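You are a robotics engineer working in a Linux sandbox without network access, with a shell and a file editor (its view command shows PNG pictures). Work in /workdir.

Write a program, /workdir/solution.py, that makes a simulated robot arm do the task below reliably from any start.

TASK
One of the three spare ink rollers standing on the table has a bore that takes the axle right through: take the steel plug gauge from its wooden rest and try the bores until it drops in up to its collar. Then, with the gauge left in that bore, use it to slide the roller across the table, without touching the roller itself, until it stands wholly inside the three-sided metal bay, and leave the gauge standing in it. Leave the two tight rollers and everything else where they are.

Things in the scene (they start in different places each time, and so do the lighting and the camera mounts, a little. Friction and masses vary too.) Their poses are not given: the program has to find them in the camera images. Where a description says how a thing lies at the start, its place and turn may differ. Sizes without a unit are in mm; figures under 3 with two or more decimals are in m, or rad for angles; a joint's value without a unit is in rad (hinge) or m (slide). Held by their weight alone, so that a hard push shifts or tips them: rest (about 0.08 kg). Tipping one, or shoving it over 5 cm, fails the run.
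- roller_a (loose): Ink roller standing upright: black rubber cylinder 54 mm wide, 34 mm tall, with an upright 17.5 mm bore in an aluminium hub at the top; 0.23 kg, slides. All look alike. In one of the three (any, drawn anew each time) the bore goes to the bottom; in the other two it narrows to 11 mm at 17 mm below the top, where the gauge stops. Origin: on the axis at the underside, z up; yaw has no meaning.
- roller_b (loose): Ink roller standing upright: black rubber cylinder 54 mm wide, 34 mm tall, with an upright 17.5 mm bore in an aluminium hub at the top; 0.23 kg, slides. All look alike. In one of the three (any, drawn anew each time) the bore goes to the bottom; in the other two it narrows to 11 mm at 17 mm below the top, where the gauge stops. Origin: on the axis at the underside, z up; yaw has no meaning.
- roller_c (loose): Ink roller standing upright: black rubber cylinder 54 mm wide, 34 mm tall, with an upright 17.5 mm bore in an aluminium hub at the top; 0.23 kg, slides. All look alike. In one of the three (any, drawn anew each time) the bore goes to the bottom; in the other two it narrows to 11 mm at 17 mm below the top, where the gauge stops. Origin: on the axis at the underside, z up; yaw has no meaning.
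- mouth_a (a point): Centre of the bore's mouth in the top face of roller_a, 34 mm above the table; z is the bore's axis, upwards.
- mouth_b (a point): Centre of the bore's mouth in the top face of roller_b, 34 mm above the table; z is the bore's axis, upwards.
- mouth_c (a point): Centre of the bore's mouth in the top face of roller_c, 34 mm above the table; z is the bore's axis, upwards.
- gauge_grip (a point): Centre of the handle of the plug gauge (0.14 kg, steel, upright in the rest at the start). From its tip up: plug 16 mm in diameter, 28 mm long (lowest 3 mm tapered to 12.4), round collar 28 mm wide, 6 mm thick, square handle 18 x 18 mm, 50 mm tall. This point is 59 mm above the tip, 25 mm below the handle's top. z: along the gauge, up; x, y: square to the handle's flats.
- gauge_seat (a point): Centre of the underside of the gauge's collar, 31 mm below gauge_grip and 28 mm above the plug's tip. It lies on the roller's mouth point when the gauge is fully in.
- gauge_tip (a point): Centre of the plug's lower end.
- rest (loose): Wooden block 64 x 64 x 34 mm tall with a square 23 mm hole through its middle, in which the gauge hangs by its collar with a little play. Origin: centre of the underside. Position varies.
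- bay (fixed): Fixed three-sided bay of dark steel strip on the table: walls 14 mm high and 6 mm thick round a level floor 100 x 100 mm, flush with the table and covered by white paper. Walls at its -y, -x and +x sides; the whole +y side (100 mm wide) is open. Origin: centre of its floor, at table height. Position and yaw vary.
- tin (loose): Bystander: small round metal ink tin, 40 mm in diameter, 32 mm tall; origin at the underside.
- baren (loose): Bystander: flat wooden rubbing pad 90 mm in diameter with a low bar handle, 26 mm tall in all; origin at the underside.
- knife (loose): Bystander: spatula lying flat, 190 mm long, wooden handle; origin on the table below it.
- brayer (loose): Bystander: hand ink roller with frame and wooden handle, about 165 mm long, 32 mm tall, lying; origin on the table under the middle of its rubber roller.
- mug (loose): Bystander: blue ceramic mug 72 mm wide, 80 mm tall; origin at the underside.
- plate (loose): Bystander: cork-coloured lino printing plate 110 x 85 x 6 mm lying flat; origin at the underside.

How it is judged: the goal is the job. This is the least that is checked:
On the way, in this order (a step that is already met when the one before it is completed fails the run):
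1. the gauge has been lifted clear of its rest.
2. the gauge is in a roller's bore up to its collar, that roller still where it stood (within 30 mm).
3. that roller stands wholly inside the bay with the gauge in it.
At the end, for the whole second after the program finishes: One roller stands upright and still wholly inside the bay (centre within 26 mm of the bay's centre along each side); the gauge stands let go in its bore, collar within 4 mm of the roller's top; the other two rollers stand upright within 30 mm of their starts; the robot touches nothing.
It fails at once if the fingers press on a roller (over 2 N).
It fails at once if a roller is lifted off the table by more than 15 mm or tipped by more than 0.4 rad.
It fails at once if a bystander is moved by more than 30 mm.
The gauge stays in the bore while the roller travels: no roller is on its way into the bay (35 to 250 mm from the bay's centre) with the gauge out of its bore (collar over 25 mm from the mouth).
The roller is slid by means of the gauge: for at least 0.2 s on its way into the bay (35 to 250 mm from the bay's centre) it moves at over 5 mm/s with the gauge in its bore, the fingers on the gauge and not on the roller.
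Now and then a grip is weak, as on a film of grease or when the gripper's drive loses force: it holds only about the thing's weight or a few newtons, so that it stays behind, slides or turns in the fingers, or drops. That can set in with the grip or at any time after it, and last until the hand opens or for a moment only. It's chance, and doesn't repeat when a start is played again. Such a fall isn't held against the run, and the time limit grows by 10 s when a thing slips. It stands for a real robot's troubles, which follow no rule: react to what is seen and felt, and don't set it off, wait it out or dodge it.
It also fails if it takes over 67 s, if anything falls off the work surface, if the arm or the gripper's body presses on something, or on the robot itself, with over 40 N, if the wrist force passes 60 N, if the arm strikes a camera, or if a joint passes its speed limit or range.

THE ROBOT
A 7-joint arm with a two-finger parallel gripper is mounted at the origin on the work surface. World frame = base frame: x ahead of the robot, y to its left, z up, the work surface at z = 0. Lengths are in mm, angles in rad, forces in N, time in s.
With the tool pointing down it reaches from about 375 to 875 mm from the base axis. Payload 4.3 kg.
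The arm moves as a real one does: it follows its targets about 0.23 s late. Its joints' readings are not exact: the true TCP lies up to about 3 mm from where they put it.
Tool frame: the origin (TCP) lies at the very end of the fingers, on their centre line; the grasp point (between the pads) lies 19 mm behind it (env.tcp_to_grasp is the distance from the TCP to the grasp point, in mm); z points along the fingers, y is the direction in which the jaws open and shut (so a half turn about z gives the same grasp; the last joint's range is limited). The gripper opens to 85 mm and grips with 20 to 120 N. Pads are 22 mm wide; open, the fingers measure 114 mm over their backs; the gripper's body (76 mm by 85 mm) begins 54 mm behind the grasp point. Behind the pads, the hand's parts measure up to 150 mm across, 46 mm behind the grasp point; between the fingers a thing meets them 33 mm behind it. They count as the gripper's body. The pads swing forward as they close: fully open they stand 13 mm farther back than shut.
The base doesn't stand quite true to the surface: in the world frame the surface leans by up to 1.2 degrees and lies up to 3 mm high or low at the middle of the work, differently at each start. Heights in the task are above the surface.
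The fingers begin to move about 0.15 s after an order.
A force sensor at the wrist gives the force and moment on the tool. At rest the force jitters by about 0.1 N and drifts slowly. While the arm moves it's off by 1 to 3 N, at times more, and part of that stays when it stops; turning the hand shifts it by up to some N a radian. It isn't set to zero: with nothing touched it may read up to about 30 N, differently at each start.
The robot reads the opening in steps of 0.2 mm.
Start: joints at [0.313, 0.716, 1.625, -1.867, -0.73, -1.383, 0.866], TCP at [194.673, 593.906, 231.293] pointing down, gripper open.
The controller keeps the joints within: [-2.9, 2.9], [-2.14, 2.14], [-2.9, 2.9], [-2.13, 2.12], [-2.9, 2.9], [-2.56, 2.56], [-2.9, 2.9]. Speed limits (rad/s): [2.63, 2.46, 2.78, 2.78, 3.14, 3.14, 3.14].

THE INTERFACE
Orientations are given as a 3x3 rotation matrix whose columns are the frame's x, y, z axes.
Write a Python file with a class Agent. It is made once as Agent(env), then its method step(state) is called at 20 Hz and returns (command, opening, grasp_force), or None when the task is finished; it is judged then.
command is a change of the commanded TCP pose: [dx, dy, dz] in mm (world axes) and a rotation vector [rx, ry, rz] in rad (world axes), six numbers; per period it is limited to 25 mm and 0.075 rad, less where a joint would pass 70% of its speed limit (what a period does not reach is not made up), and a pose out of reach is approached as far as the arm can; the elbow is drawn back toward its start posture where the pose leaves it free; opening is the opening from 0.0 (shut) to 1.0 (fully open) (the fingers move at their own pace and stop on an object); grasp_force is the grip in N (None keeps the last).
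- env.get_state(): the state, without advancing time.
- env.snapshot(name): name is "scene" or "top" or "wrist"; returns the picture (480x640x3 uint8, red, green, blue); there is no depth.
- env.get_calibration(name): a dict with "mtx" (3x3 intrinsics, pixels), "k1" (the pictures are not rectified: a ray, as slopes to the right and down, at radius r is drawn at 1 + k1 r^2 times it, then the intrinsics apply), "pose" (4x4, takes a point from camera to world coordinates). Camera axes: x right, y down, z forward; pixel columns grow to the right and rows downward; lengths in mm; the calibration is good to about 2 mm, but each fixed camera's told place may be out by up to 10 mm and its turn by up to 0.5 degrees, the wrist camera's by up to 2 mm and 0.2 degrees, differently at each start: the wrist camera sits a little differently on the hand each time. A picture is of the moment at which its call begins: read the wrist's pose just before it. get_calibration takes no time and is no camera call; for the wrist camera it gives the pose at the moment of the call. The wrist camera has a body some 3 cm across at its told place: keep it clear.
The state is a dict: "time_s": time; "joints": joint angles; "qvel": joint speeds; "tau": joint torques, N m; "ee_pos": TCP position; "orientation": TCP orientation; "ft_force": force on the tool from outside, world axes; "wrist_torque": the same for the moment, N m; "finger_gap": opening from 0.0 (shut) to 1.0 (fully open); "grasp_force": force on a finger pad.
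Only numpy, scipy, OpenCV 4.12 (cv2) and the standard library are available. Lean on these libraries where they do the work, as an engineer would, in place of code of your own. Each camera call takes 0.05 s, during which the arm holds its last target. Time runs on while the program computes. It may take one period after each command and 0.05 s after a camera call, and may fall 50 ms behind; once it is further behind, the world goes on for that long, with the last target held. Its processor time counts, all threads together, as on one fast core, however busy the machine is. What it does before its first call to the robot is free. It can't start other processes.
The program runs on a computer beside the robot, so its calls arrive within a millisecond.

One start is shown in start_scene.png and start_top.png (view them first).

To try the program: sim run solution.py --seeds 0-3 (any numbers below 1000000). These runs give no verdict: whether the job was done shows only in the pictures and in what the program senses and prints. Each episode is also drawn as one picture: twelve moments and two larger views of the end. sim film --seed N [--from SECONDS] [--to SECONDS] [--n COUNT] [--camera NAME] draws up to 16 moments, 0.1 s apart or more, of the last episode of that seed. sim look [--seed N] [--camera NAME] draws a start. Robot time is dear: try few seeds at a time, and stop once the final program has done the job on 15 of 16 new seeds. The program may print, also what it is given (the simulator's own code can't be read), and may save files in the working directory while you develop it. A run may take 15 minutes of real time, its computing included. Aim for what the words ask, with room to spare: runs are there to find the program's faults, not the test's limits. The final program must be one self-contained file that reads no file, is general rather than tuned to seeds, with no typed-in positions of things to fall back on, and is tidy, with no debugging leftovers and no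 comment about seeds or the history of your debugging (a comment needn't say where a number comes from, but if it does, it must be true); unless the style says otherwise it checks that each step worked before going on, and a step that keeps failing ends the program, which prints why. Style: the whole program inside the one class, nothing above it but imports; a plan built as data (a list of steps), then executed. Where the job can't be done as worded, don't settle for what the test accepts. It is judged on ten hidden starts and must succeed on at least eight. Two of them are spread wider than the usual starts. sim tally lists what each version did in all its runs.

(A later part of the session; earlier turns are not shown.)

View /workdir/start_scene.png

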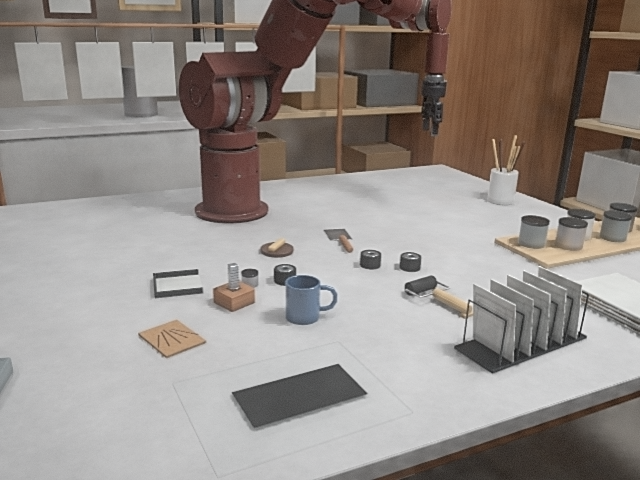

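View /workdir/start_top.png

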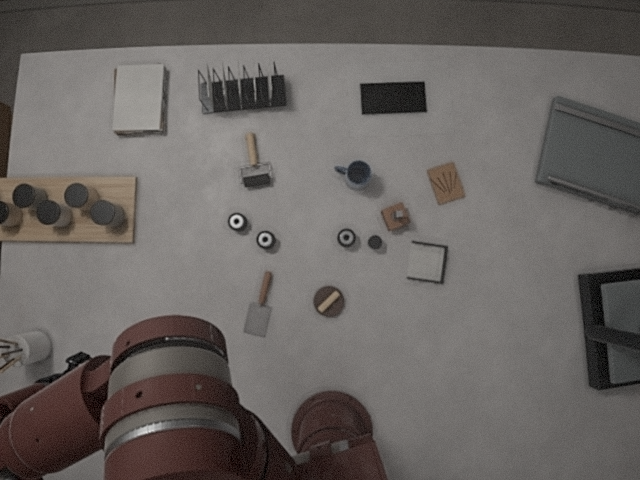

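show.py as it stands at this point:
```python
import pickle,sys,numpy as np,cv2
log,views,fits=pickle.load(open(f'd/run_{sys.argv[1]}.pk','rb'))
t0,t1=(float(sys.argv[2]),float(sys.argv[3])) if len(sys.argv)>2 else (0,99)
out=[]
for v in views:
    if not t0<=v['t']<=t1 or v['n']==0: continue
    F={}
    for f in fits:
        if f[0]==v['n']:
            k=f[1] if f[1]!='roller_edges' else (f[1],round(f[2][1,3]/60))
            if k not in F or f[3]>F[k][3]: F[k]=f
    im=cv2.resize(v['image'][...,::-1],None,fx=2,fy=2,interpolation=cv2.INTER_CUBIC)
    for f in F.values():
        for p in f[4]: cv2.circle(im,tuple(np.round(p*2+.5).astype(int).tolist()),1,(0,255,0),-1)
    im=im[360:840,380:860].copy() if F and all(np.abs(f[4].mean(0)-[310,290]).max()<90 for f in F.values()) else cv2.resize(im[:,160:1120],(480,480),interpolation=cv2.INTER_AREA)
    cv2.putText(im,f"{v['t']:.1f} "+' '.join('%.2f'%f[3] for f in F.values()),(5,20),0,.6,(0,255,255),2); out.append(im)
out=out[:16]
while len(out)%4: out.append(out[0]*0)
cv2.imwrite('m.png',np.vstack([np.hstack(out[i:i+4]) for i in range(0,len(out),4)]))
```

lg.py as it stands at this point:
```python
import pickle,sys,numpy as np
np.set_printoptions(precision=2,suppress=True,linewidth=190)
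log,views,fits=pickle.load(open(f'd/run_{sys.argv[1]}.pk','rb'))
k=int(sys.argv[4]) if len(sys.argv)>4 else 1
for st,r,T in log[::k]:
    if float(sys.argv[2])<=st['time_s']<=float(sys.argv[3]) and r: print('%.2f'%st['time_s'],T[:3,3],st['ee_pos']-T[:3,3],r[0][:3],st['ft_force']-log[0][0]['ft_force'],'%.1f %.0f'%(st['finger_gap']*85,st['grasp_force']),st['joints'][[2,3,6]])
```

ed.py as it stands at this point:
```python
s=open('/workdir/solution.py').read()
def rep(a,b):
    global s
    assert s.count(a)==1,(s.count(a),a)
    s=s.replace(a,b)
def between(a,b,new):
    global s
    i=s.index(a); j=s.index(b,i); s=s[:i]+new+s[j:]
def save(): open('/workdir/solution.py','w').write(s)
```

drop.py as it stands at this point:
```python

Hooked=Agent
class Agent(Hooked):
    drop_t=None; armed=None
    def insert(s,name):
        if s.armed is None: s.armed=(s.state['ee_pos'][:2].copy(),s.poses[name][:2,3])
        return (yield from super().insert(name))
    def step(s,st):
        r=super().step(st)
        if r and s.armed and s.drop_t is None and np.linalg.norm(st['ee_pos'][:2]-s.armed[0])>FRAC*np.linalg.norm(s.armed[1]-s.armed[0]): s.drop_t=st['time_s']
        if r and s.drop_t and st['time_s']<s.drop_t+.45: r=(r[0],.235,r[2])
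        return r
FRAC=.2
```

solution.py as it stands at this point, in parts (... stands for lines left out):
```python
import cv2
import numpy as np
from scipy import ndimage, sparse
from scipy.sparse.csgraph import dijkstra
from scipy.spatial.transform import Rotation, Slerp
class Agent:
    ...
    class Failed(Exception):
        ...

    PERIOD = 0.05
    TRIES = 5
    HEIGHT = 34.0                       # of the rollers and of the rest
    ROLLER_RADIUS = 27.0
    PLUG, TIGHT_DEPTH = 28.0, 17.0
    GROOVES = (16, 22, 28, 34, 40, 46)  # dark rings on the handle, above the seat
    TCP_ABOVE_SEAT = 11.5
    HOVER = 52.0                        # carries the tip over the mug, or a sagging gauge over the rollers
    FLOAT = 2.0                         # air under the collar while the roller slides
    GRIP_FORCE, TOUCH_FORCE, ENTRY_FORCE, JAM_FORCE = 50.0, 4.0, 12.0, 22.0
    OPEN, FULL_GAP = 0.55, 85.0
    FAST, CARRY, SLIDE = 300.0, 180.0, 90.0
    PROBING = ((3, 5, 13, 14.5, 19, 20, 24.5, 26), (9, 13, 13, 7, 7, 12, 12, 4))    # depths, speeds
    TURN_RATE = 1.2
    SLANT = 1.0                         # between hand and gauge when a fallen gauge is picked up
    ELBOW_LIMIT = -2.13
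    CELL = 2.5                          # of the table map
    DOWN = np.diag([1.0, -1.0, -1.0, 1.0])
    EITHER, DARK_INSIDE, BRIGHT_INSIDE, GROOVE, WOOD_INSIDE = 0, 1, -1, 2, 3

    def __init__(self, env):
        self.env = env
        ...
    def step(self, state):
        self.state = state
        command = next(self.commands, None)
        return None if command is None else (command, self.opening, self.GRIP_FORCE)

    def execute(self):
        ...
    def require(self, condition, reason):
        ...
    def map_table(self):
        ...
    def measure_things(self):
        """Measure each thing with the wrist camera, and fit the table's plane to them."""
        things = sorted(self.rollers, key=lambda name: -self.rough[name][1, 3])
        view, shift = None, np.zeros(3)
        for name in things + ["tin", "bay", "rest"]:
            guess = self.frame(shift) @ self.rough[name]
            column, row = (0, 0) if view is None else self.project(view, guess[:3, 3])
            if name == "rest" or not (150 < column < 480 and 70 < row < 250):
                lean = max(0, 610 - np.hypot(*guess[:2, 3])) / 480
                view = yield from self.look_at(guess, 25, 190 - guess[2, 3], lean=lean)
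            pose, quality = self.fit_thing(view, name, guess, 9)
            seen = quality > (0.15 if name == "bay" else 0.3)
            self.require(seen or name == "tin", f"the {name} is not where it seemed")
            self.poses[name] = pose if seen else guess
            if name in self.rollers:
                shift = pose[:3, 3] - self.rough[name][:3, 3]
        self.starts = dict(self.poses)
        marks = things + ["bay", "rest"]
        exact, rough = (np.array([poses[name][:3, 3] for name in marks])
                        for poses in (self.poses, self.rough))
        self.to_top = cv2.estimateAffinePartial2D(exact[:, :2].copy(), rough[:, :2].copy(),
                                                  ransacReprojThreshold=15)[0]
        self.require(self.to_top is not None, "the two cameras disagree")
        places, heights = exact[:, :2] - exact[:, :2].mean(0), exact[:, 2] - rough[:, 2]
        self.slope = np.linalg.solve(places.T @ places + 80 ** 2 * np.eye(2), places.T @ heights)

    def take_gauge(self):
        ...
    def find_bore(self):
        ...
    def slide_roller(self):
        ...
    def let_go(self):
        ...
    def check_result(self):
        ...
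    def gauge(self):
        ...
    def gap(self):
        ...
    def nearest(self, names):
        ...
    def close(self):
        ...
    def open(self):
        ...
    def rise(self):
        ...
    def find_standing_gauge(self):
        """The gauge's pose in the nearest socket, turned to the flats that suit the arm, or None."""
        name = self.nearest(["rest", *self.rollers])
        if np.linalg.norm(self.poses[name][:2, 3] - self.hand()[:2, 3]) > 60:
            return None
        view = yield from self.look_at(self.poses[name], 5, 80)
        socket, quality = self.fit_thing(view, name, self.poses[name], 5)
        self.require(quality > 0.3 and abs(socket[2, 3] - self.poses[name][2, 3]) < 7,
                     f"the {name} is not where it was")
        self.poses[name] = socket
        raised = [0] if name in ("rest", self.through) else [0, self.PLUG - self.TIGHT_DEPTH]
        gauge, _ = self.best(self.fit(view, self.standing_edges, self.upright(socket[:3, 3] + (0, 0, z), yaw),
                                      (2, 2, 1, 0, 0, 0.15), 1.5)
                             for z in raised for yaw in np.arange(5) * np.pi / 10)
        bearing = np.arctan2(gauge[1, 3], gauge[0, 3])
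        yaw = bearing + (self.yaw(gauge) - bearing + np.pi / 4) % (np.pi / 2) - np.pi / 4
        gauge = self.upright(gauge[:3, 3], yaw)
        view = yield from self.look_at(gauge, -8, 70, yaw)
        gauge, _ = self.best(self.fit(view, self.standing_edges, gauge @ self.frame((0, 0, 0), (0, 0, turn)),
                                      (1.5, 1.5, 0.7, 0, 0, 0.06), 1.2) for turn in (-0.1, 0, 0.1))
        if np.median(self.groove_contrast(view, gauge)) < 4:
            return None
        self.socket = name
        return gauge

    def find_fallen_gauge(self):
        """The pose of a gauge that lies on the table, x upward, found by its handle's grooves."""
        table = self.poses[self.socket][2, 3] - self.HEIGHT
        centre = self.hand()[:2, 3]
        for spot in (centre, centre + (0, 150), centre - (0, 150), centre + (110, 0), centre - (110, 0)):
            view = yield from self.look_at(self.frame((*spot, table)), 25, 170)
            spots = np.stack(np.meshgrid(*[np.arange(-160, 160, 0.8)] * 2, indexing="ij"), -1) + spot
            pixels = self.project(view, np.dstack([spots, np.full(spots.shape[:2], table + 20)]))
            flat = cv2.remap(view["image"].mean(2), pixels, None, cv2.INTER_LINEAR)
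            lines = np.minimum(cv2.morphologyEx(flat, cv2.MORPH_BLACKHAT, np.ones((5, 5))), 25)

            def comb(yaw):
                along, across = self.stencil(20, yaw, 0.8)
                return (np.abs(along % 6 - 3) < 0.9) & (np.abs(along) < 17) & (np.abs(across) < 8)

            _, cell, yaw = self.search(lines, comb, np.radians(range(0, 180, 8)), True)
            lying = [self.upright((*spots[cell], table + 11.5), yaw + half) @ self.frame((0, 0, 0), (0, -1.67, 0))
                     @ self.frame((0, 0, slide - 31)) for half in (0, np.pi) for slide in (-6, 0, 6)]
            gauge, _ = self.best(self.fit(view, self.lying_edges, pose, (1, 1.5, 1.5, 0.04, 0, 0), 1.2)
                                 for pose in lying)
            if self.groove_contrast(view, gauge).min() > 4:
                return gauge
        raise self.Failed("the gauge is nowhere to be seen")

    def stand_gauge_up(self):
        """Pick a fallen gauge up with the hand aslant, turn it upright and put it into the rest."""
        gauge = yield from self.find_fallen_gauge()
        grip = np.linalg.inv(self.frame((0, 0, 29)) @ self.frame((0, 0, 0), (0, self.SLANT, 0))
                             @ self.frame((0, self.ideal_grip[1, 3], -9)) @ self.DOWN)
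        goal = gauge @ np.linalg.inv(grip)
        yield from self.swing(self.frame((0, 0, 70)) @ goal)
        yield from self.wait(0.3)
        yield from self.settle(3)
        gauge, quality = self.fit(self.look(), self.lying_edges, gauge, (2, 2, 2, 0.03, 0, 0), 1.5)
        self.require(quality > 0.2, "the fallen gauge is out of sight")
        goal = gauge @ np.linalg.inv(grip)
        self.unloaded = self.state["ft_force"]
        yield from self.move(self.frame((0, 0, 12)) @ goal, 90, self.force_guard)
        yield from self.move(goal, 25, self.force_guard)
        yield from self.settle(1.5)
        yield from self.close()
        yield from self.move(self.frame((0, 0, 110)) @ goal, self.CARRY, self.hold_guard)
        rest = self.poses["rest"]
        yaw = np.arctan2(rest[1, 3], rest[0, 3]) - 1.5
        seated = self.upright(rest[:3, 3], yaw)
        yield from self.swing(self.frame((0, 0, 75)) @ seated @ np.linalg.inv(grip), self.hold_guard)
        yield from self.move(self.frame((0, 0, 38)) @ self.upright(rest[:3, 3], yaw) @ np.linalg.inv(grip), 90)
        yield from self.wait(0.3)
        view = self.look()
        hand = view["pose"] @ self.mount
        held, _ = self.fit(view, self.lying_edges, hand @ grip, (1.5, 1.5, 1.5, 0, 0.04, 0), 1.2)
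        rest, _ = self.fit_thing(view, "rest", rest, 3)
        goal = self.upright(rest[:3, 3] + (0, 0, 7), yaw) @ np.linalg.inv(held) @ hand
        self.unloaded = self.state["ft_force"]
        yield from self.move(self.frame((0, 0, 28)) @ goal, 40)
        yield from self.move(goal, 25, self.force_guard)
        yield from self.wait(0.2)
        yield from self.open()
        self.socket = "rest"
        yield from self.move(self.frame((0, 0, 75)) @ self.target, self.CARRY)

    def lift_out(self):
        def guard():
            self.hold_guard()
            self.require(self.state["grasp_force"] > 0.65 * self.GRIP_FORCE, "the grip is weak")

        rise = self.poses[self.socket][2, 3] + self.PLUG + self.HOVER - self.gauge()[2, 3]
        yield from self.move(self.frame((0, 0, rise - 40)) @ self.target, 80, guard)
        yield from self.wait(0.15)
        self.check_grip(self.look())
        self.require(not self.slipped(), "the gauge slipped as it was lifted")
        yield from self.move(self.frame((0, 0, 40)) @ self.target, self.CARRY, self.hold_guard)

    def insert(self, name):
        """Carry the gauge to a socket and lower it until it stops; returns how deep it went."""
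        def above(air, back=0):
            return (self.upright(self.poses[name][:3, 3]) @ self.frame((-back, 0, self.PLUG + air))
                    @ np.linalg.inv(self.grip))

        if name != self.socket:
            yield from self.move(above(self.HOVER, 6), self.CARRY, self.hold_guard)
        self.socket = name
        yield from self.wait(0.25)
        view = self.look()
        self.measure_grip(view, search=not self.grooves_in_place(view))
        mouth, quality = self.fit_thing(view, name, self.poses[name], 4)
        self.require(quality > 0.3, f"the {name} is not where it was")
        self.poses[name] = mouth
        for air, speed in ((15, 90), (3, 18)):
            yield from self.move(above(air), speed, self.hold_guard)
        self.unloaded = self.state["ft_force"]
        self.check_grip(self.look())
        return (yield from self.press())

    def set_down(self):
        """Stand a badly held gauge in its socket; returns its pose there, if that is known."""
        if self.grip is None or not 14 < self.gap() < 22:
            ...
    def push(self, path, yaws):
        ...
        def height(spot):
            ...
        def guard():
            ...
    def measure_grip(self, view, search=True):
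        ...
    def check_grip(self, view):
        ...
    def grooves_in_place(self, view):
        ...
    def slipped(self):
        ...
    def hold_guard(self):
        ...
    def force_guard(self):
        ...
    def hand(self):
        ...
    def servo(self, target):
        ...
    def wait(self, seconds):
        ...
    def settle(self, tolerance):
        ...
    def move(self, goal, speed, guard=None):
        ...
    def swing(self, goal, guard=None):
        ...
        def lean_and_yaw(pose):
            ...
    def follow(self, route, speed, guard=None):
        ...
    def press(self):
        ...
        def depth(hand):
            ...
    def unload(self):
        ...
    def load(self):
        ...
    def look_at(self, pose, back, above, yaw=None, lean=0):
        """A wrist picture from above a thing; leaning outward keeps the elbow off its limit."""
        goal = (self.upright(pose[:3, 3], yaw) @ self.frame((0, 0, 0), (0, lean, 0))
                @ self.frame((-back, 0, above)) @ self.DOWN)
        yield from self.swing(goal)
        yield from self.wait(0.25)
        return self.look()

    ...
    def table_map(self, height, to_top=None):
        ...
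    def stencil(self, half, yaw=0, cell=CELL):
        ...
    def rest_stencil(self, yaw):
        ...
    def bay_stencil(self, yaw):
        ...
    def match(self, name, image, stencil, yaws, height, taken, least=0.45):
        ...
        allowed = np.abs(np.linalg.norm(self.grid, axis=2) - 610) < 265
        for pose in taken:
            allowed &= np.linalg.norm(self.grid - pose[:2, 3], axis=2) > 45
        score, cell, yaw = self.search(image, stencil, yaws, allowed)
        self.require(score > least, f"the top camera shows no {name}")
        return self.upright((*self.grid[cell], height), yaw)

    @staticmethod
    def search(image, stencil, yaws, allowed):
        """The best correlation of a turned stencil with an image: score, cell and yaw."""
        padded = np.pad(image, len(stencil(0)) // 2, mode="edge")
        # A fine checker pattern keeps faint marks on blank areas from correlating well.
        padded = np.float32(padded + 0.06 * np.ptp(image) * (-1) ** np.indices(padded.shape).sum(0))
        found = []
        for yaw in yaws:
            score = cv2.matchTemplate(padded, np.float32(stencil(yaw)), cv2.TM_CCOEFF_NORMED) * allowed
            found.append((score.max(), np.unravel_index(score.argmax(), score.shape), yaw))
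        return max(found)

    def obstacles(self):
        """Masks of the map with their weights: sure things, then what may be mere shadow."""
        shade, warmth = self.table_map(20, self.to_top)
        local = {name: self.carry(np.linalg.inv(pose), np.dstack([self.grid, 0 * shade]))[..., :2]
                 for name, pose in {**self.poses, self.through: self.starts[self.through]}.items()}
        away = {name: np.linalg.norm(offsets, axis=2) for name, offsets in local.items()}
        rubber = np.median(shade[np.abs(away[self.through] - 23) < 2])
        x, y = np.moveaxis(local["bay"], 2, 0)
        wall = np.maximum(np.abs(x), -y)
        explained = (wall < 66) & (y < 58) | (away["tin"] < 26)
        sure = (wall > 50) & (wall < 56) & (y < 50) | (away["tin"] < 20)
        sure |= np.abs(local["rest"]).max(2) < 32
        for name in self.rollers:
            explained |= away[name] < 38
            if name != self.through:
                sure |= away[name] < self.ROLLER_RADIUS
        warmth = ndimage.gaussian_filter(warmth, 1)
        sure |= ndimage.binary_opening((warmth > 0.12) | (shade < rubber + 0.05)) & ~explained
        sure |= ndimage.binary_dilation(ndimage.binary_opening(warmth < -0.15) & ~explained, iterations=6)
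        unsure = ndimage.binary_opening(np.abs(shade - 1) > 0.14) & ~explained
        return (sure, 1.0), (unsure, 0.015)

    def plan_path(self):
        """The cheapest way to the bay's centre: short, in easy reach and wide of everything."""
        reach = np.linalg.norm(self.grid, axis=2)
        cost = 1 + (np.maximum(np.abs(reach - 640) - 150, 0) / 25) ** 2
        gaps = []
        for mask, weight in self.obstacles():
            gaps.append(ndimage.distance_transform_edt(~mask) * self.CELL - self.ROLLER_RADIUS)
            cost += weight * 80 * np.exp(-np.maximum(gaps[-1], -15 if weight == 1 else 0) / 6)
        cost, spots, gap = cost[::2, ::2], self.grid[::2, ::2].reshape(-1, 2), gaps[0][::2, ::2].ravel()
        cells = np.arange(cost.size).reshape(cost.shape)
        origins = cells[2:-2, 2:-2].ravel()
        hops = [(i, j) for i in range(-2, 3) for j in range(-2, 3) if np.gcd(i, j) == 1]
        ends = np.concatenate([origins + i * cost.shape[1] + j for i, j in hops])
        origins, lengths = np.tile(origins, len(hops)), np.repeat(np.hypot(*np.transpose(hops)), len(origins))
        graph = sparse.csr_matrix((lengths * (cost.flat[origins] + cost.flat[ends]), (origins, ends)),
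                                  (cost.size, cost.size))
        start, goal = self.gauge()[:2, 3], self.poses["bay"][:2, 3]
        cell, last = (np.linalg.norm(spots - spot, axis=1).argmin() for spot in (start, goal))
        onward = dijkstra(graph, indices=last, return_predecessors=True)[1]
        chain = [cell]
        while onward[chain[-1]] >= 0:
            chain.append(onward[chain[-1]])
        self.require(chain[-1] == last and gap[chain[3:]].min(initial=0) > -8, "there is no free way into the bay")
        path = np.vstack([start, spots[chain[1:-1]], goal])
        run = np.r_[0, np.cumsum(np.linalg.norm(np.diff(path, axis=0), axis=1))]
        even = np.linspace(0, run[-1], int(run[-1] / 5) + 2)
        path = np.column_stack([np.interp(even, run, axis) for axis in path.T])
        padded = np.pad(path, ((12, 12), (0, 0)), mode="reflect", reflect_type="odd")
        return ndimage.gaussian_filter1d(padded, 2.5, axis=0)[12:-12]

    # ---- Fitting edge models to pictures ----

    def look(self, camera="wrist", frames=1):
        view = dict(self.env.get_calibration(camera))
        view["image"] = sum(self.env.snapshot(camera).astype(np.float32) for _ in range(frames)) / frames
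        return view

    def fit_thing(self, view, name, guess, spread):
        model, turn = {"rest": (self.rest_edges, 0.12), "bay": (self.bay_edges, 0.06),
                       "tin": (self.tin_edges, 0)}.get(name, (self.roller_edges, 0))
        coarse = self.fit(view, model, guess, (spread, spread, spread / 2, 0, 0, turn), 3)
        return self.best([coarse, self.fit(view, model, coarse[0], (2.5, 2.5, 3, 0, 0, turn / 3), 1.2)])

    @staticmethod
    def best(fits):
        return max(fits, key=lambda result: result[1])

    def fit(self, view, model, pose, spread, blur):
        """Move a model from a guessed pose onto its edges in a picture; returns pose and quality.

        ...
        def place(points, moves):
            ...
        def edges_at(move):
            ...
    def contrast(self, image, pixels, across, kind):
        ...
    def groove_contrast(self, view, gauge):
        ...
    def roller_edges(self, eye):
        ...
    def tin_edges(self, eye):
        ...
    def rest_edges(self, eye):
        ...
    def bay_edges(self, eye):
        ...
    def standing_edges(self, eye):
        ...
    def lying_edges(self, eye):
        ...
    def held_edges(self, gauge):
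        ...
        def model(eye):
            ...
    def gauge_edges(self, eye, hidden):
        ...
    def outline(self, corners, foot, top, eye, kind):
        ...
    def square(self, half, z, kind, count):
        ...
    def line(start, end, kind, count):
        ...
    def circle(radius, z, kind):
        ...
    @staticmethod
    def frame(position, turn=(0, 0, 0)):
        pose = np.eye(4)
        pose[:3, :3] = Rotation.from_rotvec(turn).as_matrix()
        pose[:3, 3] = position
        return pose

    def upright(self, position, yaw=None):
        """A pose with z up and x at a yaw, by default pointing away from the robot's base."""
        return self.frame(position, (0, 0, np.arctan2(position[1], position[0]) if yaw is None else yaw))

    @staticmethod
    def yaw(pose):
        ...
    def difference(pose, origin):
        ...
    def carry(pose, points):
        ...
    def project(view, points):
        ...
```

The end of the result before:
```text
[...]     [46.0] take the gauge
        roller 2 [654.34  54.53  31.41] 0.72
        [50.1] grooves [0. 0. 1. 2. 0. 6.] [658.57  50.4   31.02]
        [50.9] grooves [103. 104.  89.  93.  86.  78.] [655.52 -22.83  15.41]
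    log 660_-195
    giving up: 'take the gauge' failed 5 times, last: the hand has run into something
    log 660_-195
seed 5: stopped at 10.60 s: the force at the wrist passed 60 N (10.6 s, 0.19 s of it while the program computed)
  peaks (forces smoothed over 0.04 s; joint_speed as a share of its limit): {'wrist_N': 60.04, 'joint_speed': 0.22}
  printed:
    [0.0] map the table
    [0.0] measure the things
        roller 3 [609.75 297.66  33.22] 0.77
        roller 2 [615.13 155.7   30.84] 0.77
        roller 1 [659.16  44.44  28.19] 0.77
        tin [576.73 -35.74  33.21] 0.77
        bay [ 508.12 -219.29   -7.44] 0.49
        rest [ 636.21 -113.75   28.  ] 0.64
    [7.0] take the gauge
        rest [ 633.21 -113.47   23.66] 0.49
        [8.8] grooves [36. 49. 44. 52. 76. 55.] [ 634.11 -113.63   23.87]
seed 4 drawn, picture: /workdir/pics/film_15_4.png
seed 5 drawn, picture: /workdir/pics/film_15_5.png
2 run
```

```bash
cd /workdir; python3 show.py 660_-195 7.5 21; sim film --seed 4 --from 13 --to 21 --n 16 --camera scene;  python3 lg.py 660_-195 18.8 20.6 2
```

View /workdir/m.png

View /workdir/pics/film_15_5.png

```text
picture: /workdir/pics/part_1_4.png
18.87 [663.14  -0.72  75.55] [-1.76  1.75 -1.03] [ 0.03 -0.03  0.04] [ 0.65  0.55 -0.51] 46.8 0 [ 0.87 -1.42  2.81]
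19.02 [663.12  -0.83  73.45] [0.96 0.73 2.83] [-0.04 -0.08 -1.41] [ 1.08  0.81 -0.1 ] 46.8 0 [ 0.87 -1.41  2.83]
19.12 [663.06  -1.1   68.55] [2.02 0.36 8.33] [-0.08 -0.15 -2.84] [ 0.56  0.5  -0.85] 46.8 0 [ 0.87 -1.41  2.83]
19.22 [662.98  -1.51  60.85] [ 2.49 -0.   15.71] [-0.1  -0.21 -4.25] [0.65 0.62 0.02] 46.8 0 [ 0.86 -1.41  2.84]
19.32 [662.9   -1.95  52.45] [ 2.02 -0.57 21.48] [-0.08 -0.19 -4.27] [1.65 0.09 0.73] 46.8 0 [ 0.86 -1.4   2.84]
19.42 [662.81  -2.4   44.05] [ 2.07 -0.01 23.11] [-0.09 -0.2  -4.25] [-0.04  0.28 -0.44] 46.8 0 [ 0.85 -1.4   2.85]
19.52 [662.72  -2.85  35.66] [ 2.15  0.71 22.68] [-0.09 -0.22 -4.22] [ 1.04  0.8  -0.04] 46.8 0 [ 0.84 -1.4   2.85]
19.62 [662.63  -3.3   27.26] [ 1.86  0.86 22.43] [-0.08 -0.22 -4.2 ] [1.27 0.81 0.08] 46.8 0 [ 0.83 -1.39  2.85]
19.72 [662.57  -3.64  20.96] [ 1.9   1.01 20.33] [-0.07 -0.15 -2.79] [-0.16  0.09 -0.53] 46.8 0 [ 0.83 -1.39  2.86]
19.82 [662.53  -3.82  17.46] [ 2.    0.9  15.96] [-0.06 -0.08 -1.41] [ 0.55  1.43 -0.04] 46.8 0 [ 0.82 -1.38  2.86]
19.92 [662.53  -3.86  16.56] [ 1.92  0.54 10.07] [-0.04 -0.   -0.21] [1.2  0.04 0.19] 46.8 0 [ 0.81 -1.38  2.86]
20.02 [662.53  -3.86  15.56] [1.73 0.26 6.24] [-0.04 -0.   -0.61] [1.03 0.01 4.91] 46.8 2 [ 0.8  -1.38  2.87]
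20.12 [664.21  -4.47  20.27] [0. 0. 0.] [ 1.65 -0.59  5.48] [-0.96 -0.26 23.43] 46.8 8 [ 0.8  -1.37  2.87]
20.22 [664.21  -4.47  24.58] [ 0.21 -0.66 -4.5 ] [-0.04  0.03  2.8 ] [-2.27 -0.24 25.08] 46.8 9 [ 0.79 -1.37  2.87]
20.32 [664.21  -4.47  34.64] [  0.74  -0.61 -14.26] [-0.03  0.02  5.71] [-4.98 -0.57 22.38] 46.8 8 [ 0.79 -1.37  2.87]
20.42 [664.21  -4.47  50.44] [  1.38  -0.18 -29.29] [-0.04  0.01  8.65] [-5.23 -0.06 10.47] 46.8 5 [ 0.79 -1.37  2.87]
20.52 [664.21  -4.47  67.68] [  2.97  -0.09 -41.83] [-0.07  0.    8.71] [ 1.28  0.97 -0.85] 46.8 0 [ 0.79 -1.37  2.86]
```

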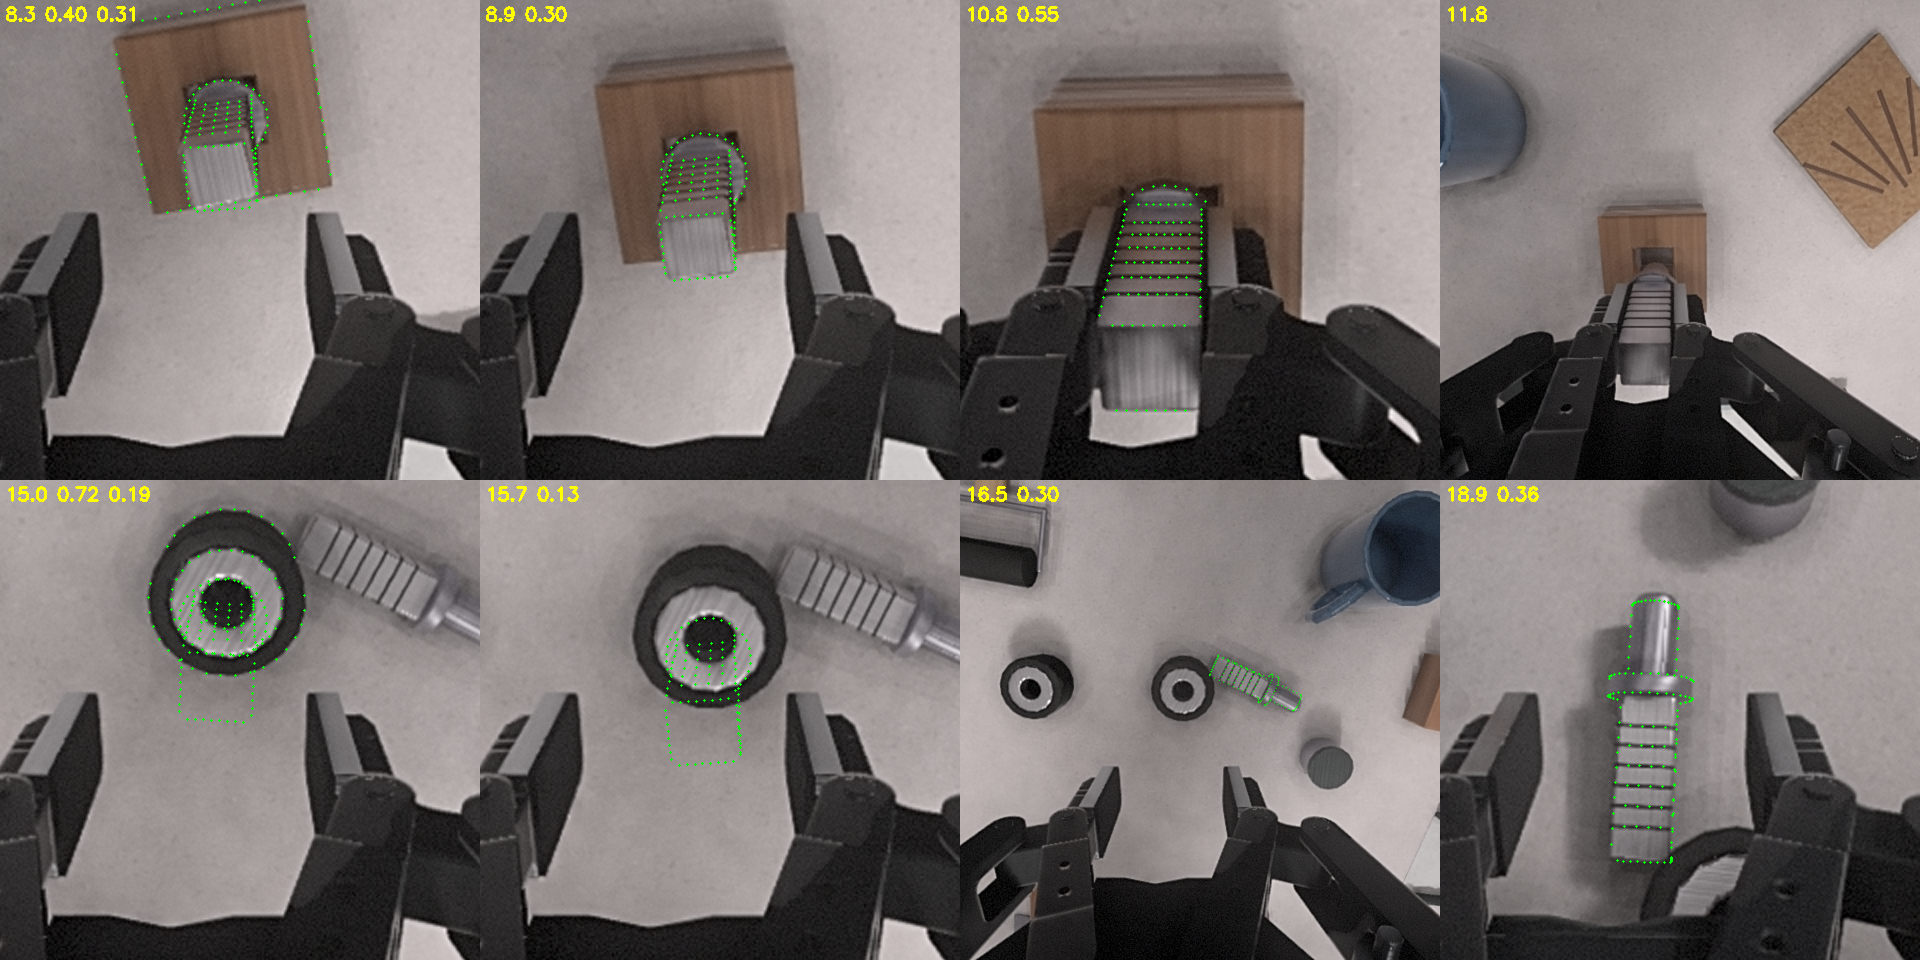

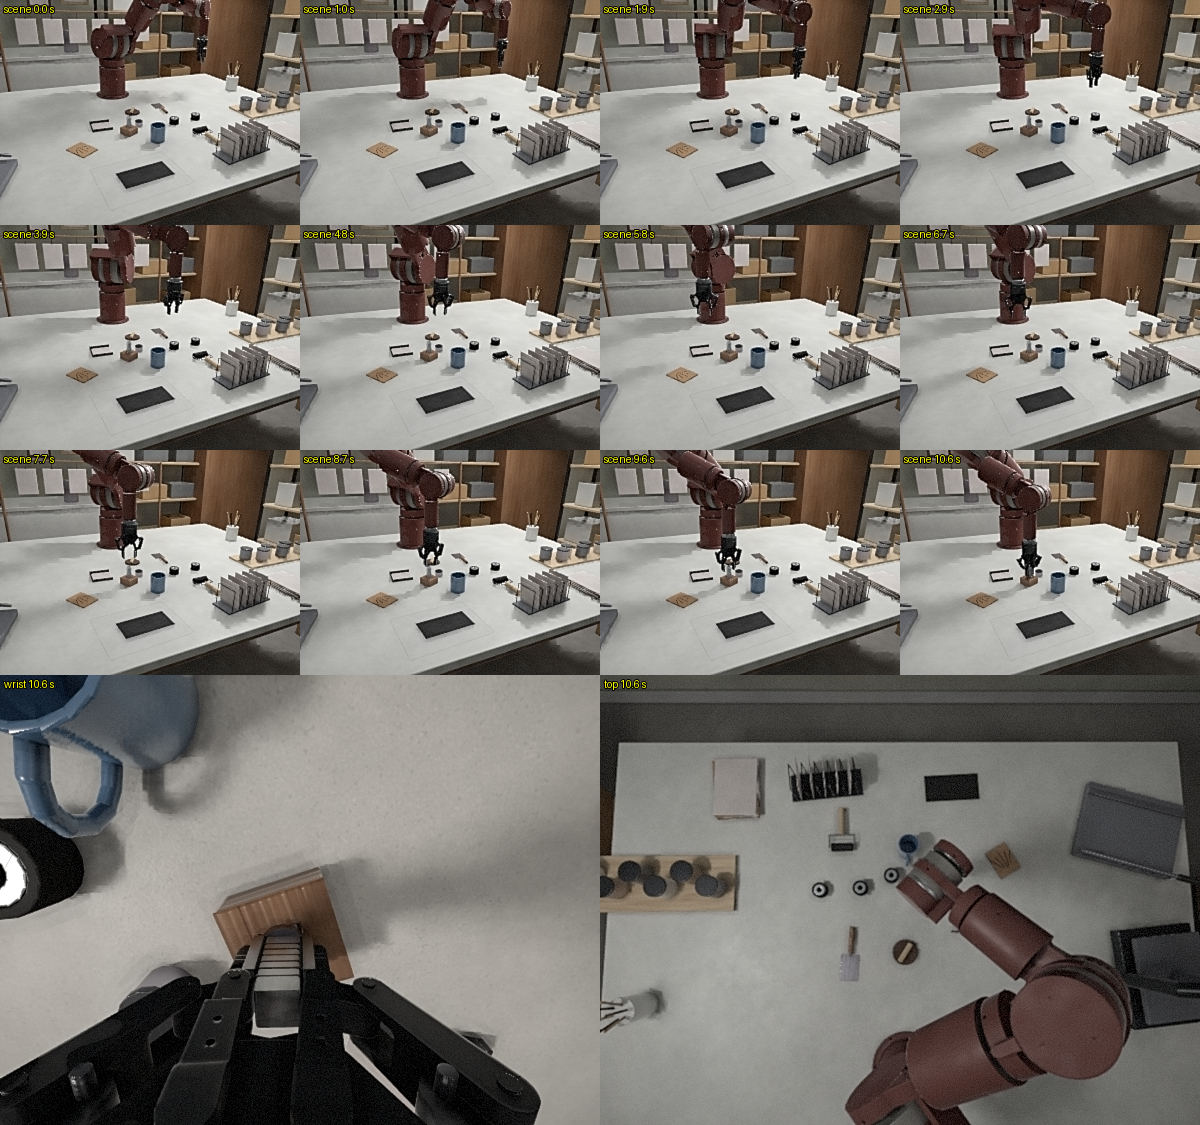

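```bash
cd /workdir; python3 - <<'E'
from ed import *
rep("TCP_ABOVE_SEAT = 11.5","TCP_ABOVE_SEAT = 12.5")
rep("    SLANT = 1.0                         # between hand and gauge when a fallen gauge is picked up\n",
"    LYING = 1.67                        # a fallen gauge's angle from upright: its collar props it up\n    SLANT = 1.0                         # between hand and gauge while it is stood up again\n")
rep("    OPEN, FULL_GAP = 0.55, 85.0","    OPEN, AJAR, FULL_GAP = 47.0, 30.0, 85.0")
rep("(command, self.opening, self.GRIP_FORCE)","(command, self.opening / self.FULL_GAP, self.GRIP_FORCE)")
between("    def open(","    def rise(",'''    def open(self, gap=OPEN):
        self.opening, self.grip = gap, None
        for _ in range(20):
            if self.gap() < gap - 4:
                yield self.servo(self.target)
        self.require(self.gap() >= gap - 4, "the fingers did not open")

''')
between("    def fit_thing(","    @staticmethod\n    def best",'''    def fit_thing(self, view, name, guess, spread, rise):
        """Fit a thing whose guessed place and height are uncertain by `spread` and `rise`."""
        model, turn = {"rest": (self.rest_edges, 0.12), "bay": (self.bay_edges, 0.06),
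                       "tin": (self.tin_edges, 0)}.get(name, (self.roller_edges, 0))
        coarse = self.fit(view, model, guess, (spread, spread, rise, 0, 0, turn), 3)
        return self.best([coarse, self.fit(view, model, coarse[0], (2.5, 2.5, 0.7 * rise, 0, 0, turn / 3), 1.2)])

    def refit_socket(self, view, name):
        """Update a socket's pose. Slanted views of the rest's shiny sides misjudge its height."""
        pose, quality = self.fit_thing(view, name, self.poses[name], 5, 0 if name == "rest" else 2.5)
        self.require(quality > 0.25 and abs(pose[2, 3] - self.poses[name][2, 3]) < 7,
                     f"the {name} is not where it was")
        self.poses[name] = pose

''')
rep("self.fit_thing(view, name, guess, 9)","self.fit_thing(view, name, guess, 9, 4.5)")
between("        socket, quality = self.fit_thing(view, name, self.poses[name], 5)","        raised = [0]",'''        self.refit_socket(view, name)
        socket = self.poses[name]
''')
between("        mouth, quality = self.fit_thing(view, name, self.poses[name], 4)","        for air, speed",'''        self.refit_socket(view, name)
''')
rep("(2, 2, 1, 0, 0, 0.15), 1.5)","(2, 2, 0.3, 0, 0, 0.15), 1.5)")
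rep("(1.5, 1.5, 0.7, 0, 0, 0.06), 1.2)","(1.5, 1.5, 0.3, 0, 0, 0.06), 1.2)")
rep("self.frame((0, 0, 0), (0, -1.67, 0))","self.pitch(-self.LYING)")
rep("self.frame((0, 0, 0), (0, lean, 0))","self.pitch(lean)")
rep('''    def upright(''','''    def pitch(self, angle):
        return self.frame((0, 0, 0), (0, angle, 0))

    def upright(''')
rep('''            lying = [self.upright((*spots[cell], table + 11.5), yaw + half) @ self.pitch(-self.LYING)
                     @ self.frame((0, 0, slide - 31)) for half in (0, np.pi) for slide in (-6, 0, 6)]
''','''            lying = [self.lying((*spots[cell], table), yaw + half) @ self.frame((0, 0, slide))
                     for half in (0, np.pi) for slide in (-6, 0, 6)]
''')
rep('''            if self.groove_contrast(view, gauge).min() > 4:
                return gauge
''','''            if self.groove_contrast(view, gauge).min() > 10:
                for name in self.rollers:
                    if np.linalg.norm(self.poses[name][:2, 3] - gauge[:2, 3]) < 110:
                        pose, quality = self.fit_thing(view, name, self.poses[name], 6, 0)
                        self.poses[name] = pose if quality > 0.5 else self.poses[name]
                return gauge
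''')
between("    def stand_gauge_up(","    def lift_out(",'''    def stand_gauge_up(self):
        """Move a fallen gauge to a free patch, grip it aslant there and turn it up into the rest."""
        def hand_on(station, slant, reach):
            return (self.frame((0, 0, station)) @ self.pitch(slant) @ self.frame((0, 0, -reach))
                    @ self.DOWN @ self.upright((0, 0, 0), half_turn) @ self.frame((0, -self.ideal_grip[1, 3], 0)))

        def lower(goal, guard):
            self.unloaded = self.state["ft_force"]
            yield from self.move(self.frame((0, 0, 7)) @ goal, 100, guard)
            yield from self.move(goal, 15, self.force_guard)
            yield from self.wait(0.2)

        def room(station):
            fingers = np.array([(0, y, station + z) for y in (-29, -15, 15, 29) for z in (-11, 0, 11)])
            cells = (self.carry(gauge, fingers)[:, :2] - self.grid[0, 0]).T / self.CELL
            return min(ndimage.map_coordinates(clearance, cells, order=1).min(), 15)

        gauge = yield from self.find_fallen_gauge()
        clearance = self.clearances()[0]
        half_turn = np.pi * (gauge[:2, 2] @ gauge[:2, 3] > 0)
        station = max((28, 19, 42, -14), key=room)
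        self.require(room(station) > 3, "the fallen gauge lies too close to something to be gripped")
        self.opening = self.AJAR
        yield from self.swing(self.frame((0, 0, 65)) @ gauge @ hand_on(station, self.LYING, 5.5))
        yield from self.wait(0.25)
        gauge, quality = self.fit(self.look(), self.lying_edges, gauge, (1.5, 2, 2, 0.03, 0, 0), 1.5)
        self.require(quality > 0.2, "the fallen gauge is out of sight")
        from_above = hand_on(station, self.LYING, 5.5)
        yield from lower(gauge @ from_above, self.force_guard)
        yield from self.close()

        rest = self.poses["rest"]
        reach, detour = np.linalg.norm(self.grid, axis=2), np.linalg.norm(self.grid - gauge[:2, 3], axis=2)
        merit = 10 * np.minimum(clearance, 75) - detour - 3 * np.maximum(np.abs(reach - 640) - 90, 0)
        spot = self.grid[np.unravel_index(merit.argmax(), merit.shape)]
        table = self.carry(gauge, np.array((0, 0, 31)))[2] - 11.5 + (spot - gauge[:2, 3]) @ self.slope
        yaw = np.arctan2(spot[1], spot[0]) - np.pi / 2
        gauge = self.lying((*spot, table), yaw) @ self.frame((0, 0, -10))
        yield from self.move(self.frame((0, 0, 50)) @ self.target, self.CARRY, self.hold_guard)
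        yield from self.swing(self.frame((0, 0, 50)) @ gauge @ from_above, self.hold_guard)
        yield from lower(self.frame((0, 0, 1.5)) @ gauge @ from_above, self.hold_guard)
        yield from self.open(self.AJAR + 6)
        aslant = hand_on(30, self.SLANT, 1)
        self.unloaded = self.state["ft_force"]
        yield from self.follow([self.frame((0, 0, 6)) @ self.target, self.frame((0, 0, 5)) @ gauge @ aslant],
                               60, self.force_guard)
        yield from self.move(gauge @ aslant, 15, self.force_guard)
        yield from self.settle(1.5)
        yield from self.close()

        seated = self.upright(rest[:3, 3], np.arctan2(rest[1, 3], rest[0, 3]) - np.pi / 2) @ aslant
        yield from self.move(self.frame((0, 0, 120)) @ self.target, self.CARRY, self.hold_guard)
        yield from self.swing(self.frame((0, 0, 85)) @ seated, self.hold_guard)
        yield from self.move(self.frame((0, 0, 34)) @ seated, 80, self.hold_guard)
        yield from self.settle(1.5)
        self.look()
        self.unloaded = self.state["ft_force"]
        yield from self.move(self.frame((0, 0, 7)) @ seated, 25, self.force_guard)
        yield from self.wait(0.15)
        yield from self.open()
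        self.socket = "rest"
        yield from self.move(self.frame((0, 0, 60)) @ self.target, self.CARRY)

    def lying(self, spot, yaw):
        """The pose of a gauge whose handle lies on a spot of the table, its plug towards `yaw`."""
        return self.upright(np.add(spot, (0, 0, 11.5)), yaw) @ self.pitch(-self.LYING) @ self.frame((0, 0, -31))

''')
between("    def obstacles(","        cost, spots, gap =",'''    def clearances(self, moving=None):
        """Maps of the distance to the nearest thing, and to what may be a thing or a shadow."""
        def offsets(pose):
            return np.moveaxis((self.grid - pose[:2, 3]) @ pose[:2, :2], 2, 0)

        shade, warmth = self.table_map(20, self.to_top)
        warmth = ndimage.gaussian_filter(warmth, 1)
        x, y = offsets(self.poses["bay"])
        wall, from_tin = np.maximum(np.abs(x), -y), np.hypot(*offsets(self.poses["tin"]))
        from_rollers = np.min([np.hypot(*offsets(self.starts[name])) for name in self.rollers], axis=0)
        unknown = ~((wall < 66) & (y < 58) | (from_tin < 26) | (from_rollers < 38))
        rubber = np.median(shade[np.abs(from_rollers - 23) < 2])
        sure = ndimage.binary_opening((warmth > 0.12) | (shade < rubber + 0.05)) & unknown
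        sure |= ndimage.binary_dilation(ndimage.binary_opening(warmth < -0.15) & unknown, iterations=6)
        sure |= (wall > 50) & (wall < 56) & (y < 50) | (from_tin < 20)
        sure |= np.abs(offsets(self.poses["rest"])).max(0) < 32
        for name in set(self.rollers) - {moving}:
            sure |= np.hypot(*offsets(self.poses[name])) < self.ROLLER_RADIUS
        unsure = ndimage.binary_opening(np.abs(shade - 1) > 0.14) & unknown
        return [ndimage.distance_transform_edt(~mask) * self.CELL for mask in (sure, unsure)]

    def plan_path(self):
        """The cheapest way to the bay's centre: short, in easy reach and wide of everything."""
        gap, doubtful_gap = (distance - self.ROLLER_RADIUS for distance in self.clearances(self.through))
        cost = (1 + (np.maximum(np.abs(np.linalg.norm(self.grid, axis=2) - 640) - 150, 0) / 25) ** 2
                + 80 * np.exp(-np.maximum(gap, -15) / 6) + 1.2 * np.exp(-np.maximum(doubtful_gap, 0) / 6))
''')
rep("gaps[0][::2, ::2]","gap[::2, ::2]")
save()
E
sed -i 's/(r\[0\],.235,r\[2\])/(r[0],.235,r[2])/' drop.py; cat solution.py hook.py drop.py > devd.py; sim run devd.py --seeds 4-5
```

```text
seed 4: stopped at 24.71 s: the force at the wrist passed 60 N (24.71 s, 0.32 s of it while the program computed)
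  peaks (forces smoothed over 0.04 s; joint_speed as a share of its limit): {'wrist_N': 62.58, 'joint_speed': 0.42}
  printed:
    [0.0] map the table
    [0.0] measure the things
        roller 3 [624.1  337.15  30.11] 0.76
        roller 1 [645.48 180.88  29.62] 0.74
        roller 2 [653.79  55.23  30.21] 0.75
        tin [595.33 -83.59  40.27] 0.7
        bay [ 477.22 -267.83  -10.28] 0.51
        rest [ 666.41 -195.63   31.53] 0.57
    [7.4] take the gauge
        rest [ 666.15 -195.96   31.53] 0.27
        [8.9] grooves [26. 30. 30. 35. 53. 37.] [ 667.16 -195.86   31.48]
        [10.7] grip [ 0.95 -1.61 11.48] 0.002 [0.54 0.52 0.53 0.53 0.51 0.53] 17.4
    log 660_-195
    10.9 s: 'take the gauge' failed: the grip is weak
    [10.9] take the gauge
        [11.8] grooves [39. 38. 11.  0.  0.  2.] [ 668.62 -193.09   30.82]
        [11.8] grip [ 1.34 -1.55  9.52] -0.005 [0.56 0.56 0.56 0.58 0.48 0.56] 17.9
        press 26.7 before stop [0.76 0.81 0.97] xy err [0.56 1.6 ] end load 12.2
        [13.7] grip [-0.4 -1.6 13.3] 0.0 [0.54 0.52 0.53 0.54 0.56 0.5  0.54] 17.2
    [15.3] find the through bore
    log 660_-195
    16.7 s: 'find the through bore' failed: the fingers have lost the gauge
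    [16.7] take the gauge
        [17.9] grooves [92. 92. 91. 86. 88. 72.] [660.62 -25.79  11.76]
        roller 2 [654.12  56.12  30.21] 0.73
seed 5: stopped at 77.00 s: out of time (77.0 s, 0.47 s of it while the program computed)
  peaks (forces smoothed over 0.04 s; joint_speed as a share of its limit): {'wrist_N': 24.18, 'joint_speed': 0.53}
  printed:
    [0.0] map the table
    [0.0] measure the things
        roller 3 [609.76 297.69  33.28] 0.77
        roller 2 [615.18 155.7   30.93] 0.77
        roller 1 [659.18  44.43  28.2 ] 0.78
        tin [576.79 -35.79  33.65] 0.76
        bay [ 508.13 -219.29   -7.48] 0.49
        rest [ 636.23 -113.71   27.89] 0.64
    [7.0] take the gauge
        rest [ 633.68 -114.3    27.89] 0.37
        [8.7] grooves [41. 45. 38. 49. 59. 64.] [ 635.86 -113.53   27.89]
        [10.5] grip [ 0.07 -1.11 13.42] -0.015 [0.56 0.49 0.55 0.55 0.58 0.55] 17.4
    [12.1] find the through bore
        [13.5] grooves [0. 1. 1. 0. 1. 2.] [652.3   41.33 107.76]
        [13.5] grip [ 0.07 -1.11 13.42] -0.015 [] 0.0
    log 632_-112
    13.5 s: 'find the through bore' failed: the fingers have lost the gauge
    [13.5] take the gauge
        roller 1 [659.31  46.12  29.33] 0.75
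        [15.9] grooves [0. 0. 0. 4. 0. 0.] [660.71  48.77  29.32]
        [17.1] grooves [104. 108.  98. 106. 100.  91.] [607.15 -24.65  10.43]
        roller 1 [659.43  45.96  29.33] 0.75
    log 632_-112
    21.7 s: 'take the gauge' failed: the fingers have lost the gauge
    [21.7] take the gauge
        [24.6] grooves [102. 101. 100. 103. 112. 109.] [607.25 -24.89  10.62]
        roller 1 [660.29  45.78  29.33] 0.78
        rest [ 633.12 -112.34   27.89] 0.28
        [44.9] grooves [34. 38. 24. 40. 57. 57.] [ 634.14 -114.5    27.87]
        [46.8] grip [-0.33 -1.13 12.5 ] -0.017 [0.55 0.5  0.55 0.55 0.57 0.55] 17.2
    [48.4] find the through bore
        [49.8] grip [-0.67 -1.16 12.13] -0.004 [0.61 0.61] 17.2
        roller 1 [659.41  46.1   29.72] 0.72
        press 17.3 before stop [0.53 0.73 0.84] xy err [0.25 0.1 ] end load 12.0
    53.8 s: the gauge goes 17.3 mm into roller 1
        [56.4] grip [-0.54 -1.17 12.34] -0.01 [0.58 0.58] 17.2
        roller 2 [615.18 155.83  31.06] 0.74
        press 16.9 before stop [0.53 0.76 0.73] xy err [1.85 0.15] end load 11.8
    60.3 s: the gauge goes 16.9 mm into roller 2
        [63.0] grip [-0.7  -1.16 12.24] -0.005 [0.61 0.61] 17.2
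        roller 3 [609.67 297.73  33.35] 0.72
        [68.3] grooves [ 55.  73.  75. 122. 129. 146.] [609.75 297.75  34.17]
        press 27.2 before stop [0.81 0.84 0.69] xy err [0.21 0.19] end load 13.7
    68.3 s: the gauge goes 27.2 mm into roller 3
    [68.3] slide the roller
        [69.2] grooves [ 57.  73.  75. 107. 126. 149.] [607.49 297.35  36.  ]
        [71.4] grooves [ 57.  70.  83. 100. 131. 146.] [545.91 261.16  38.51]
        [71.9] grooves [ 55.  71.  80. 105. 131. 149.] [540.88 215.9   35.8 ]
        [72.5] grooves [ 45.  55.  62.  92. 102. 116.] [534.22 168.99  34.95]
        [73.0] grooves [ 57.  77.  80. 125. 137. 149.] [523.83 126.22  34.17]
        [73.6] grooves [ 58.  82.  82. 132. 142. 148.] [515.34  82.63  33.84]
        [74.1] grooves [ 54.  73.  75. 125. 132. 142.] [505.29  38.72  32.67]
        [74.7] grooves [ 54.  74.  74. 123. 134. 144.] [496.72  -2.56  32.74]
seed 4 drawn, picture: /workdir/pics/film_17_4.png
seed 5 drawn, picture: /workdir/pics/film_17_5.png
2 run
```

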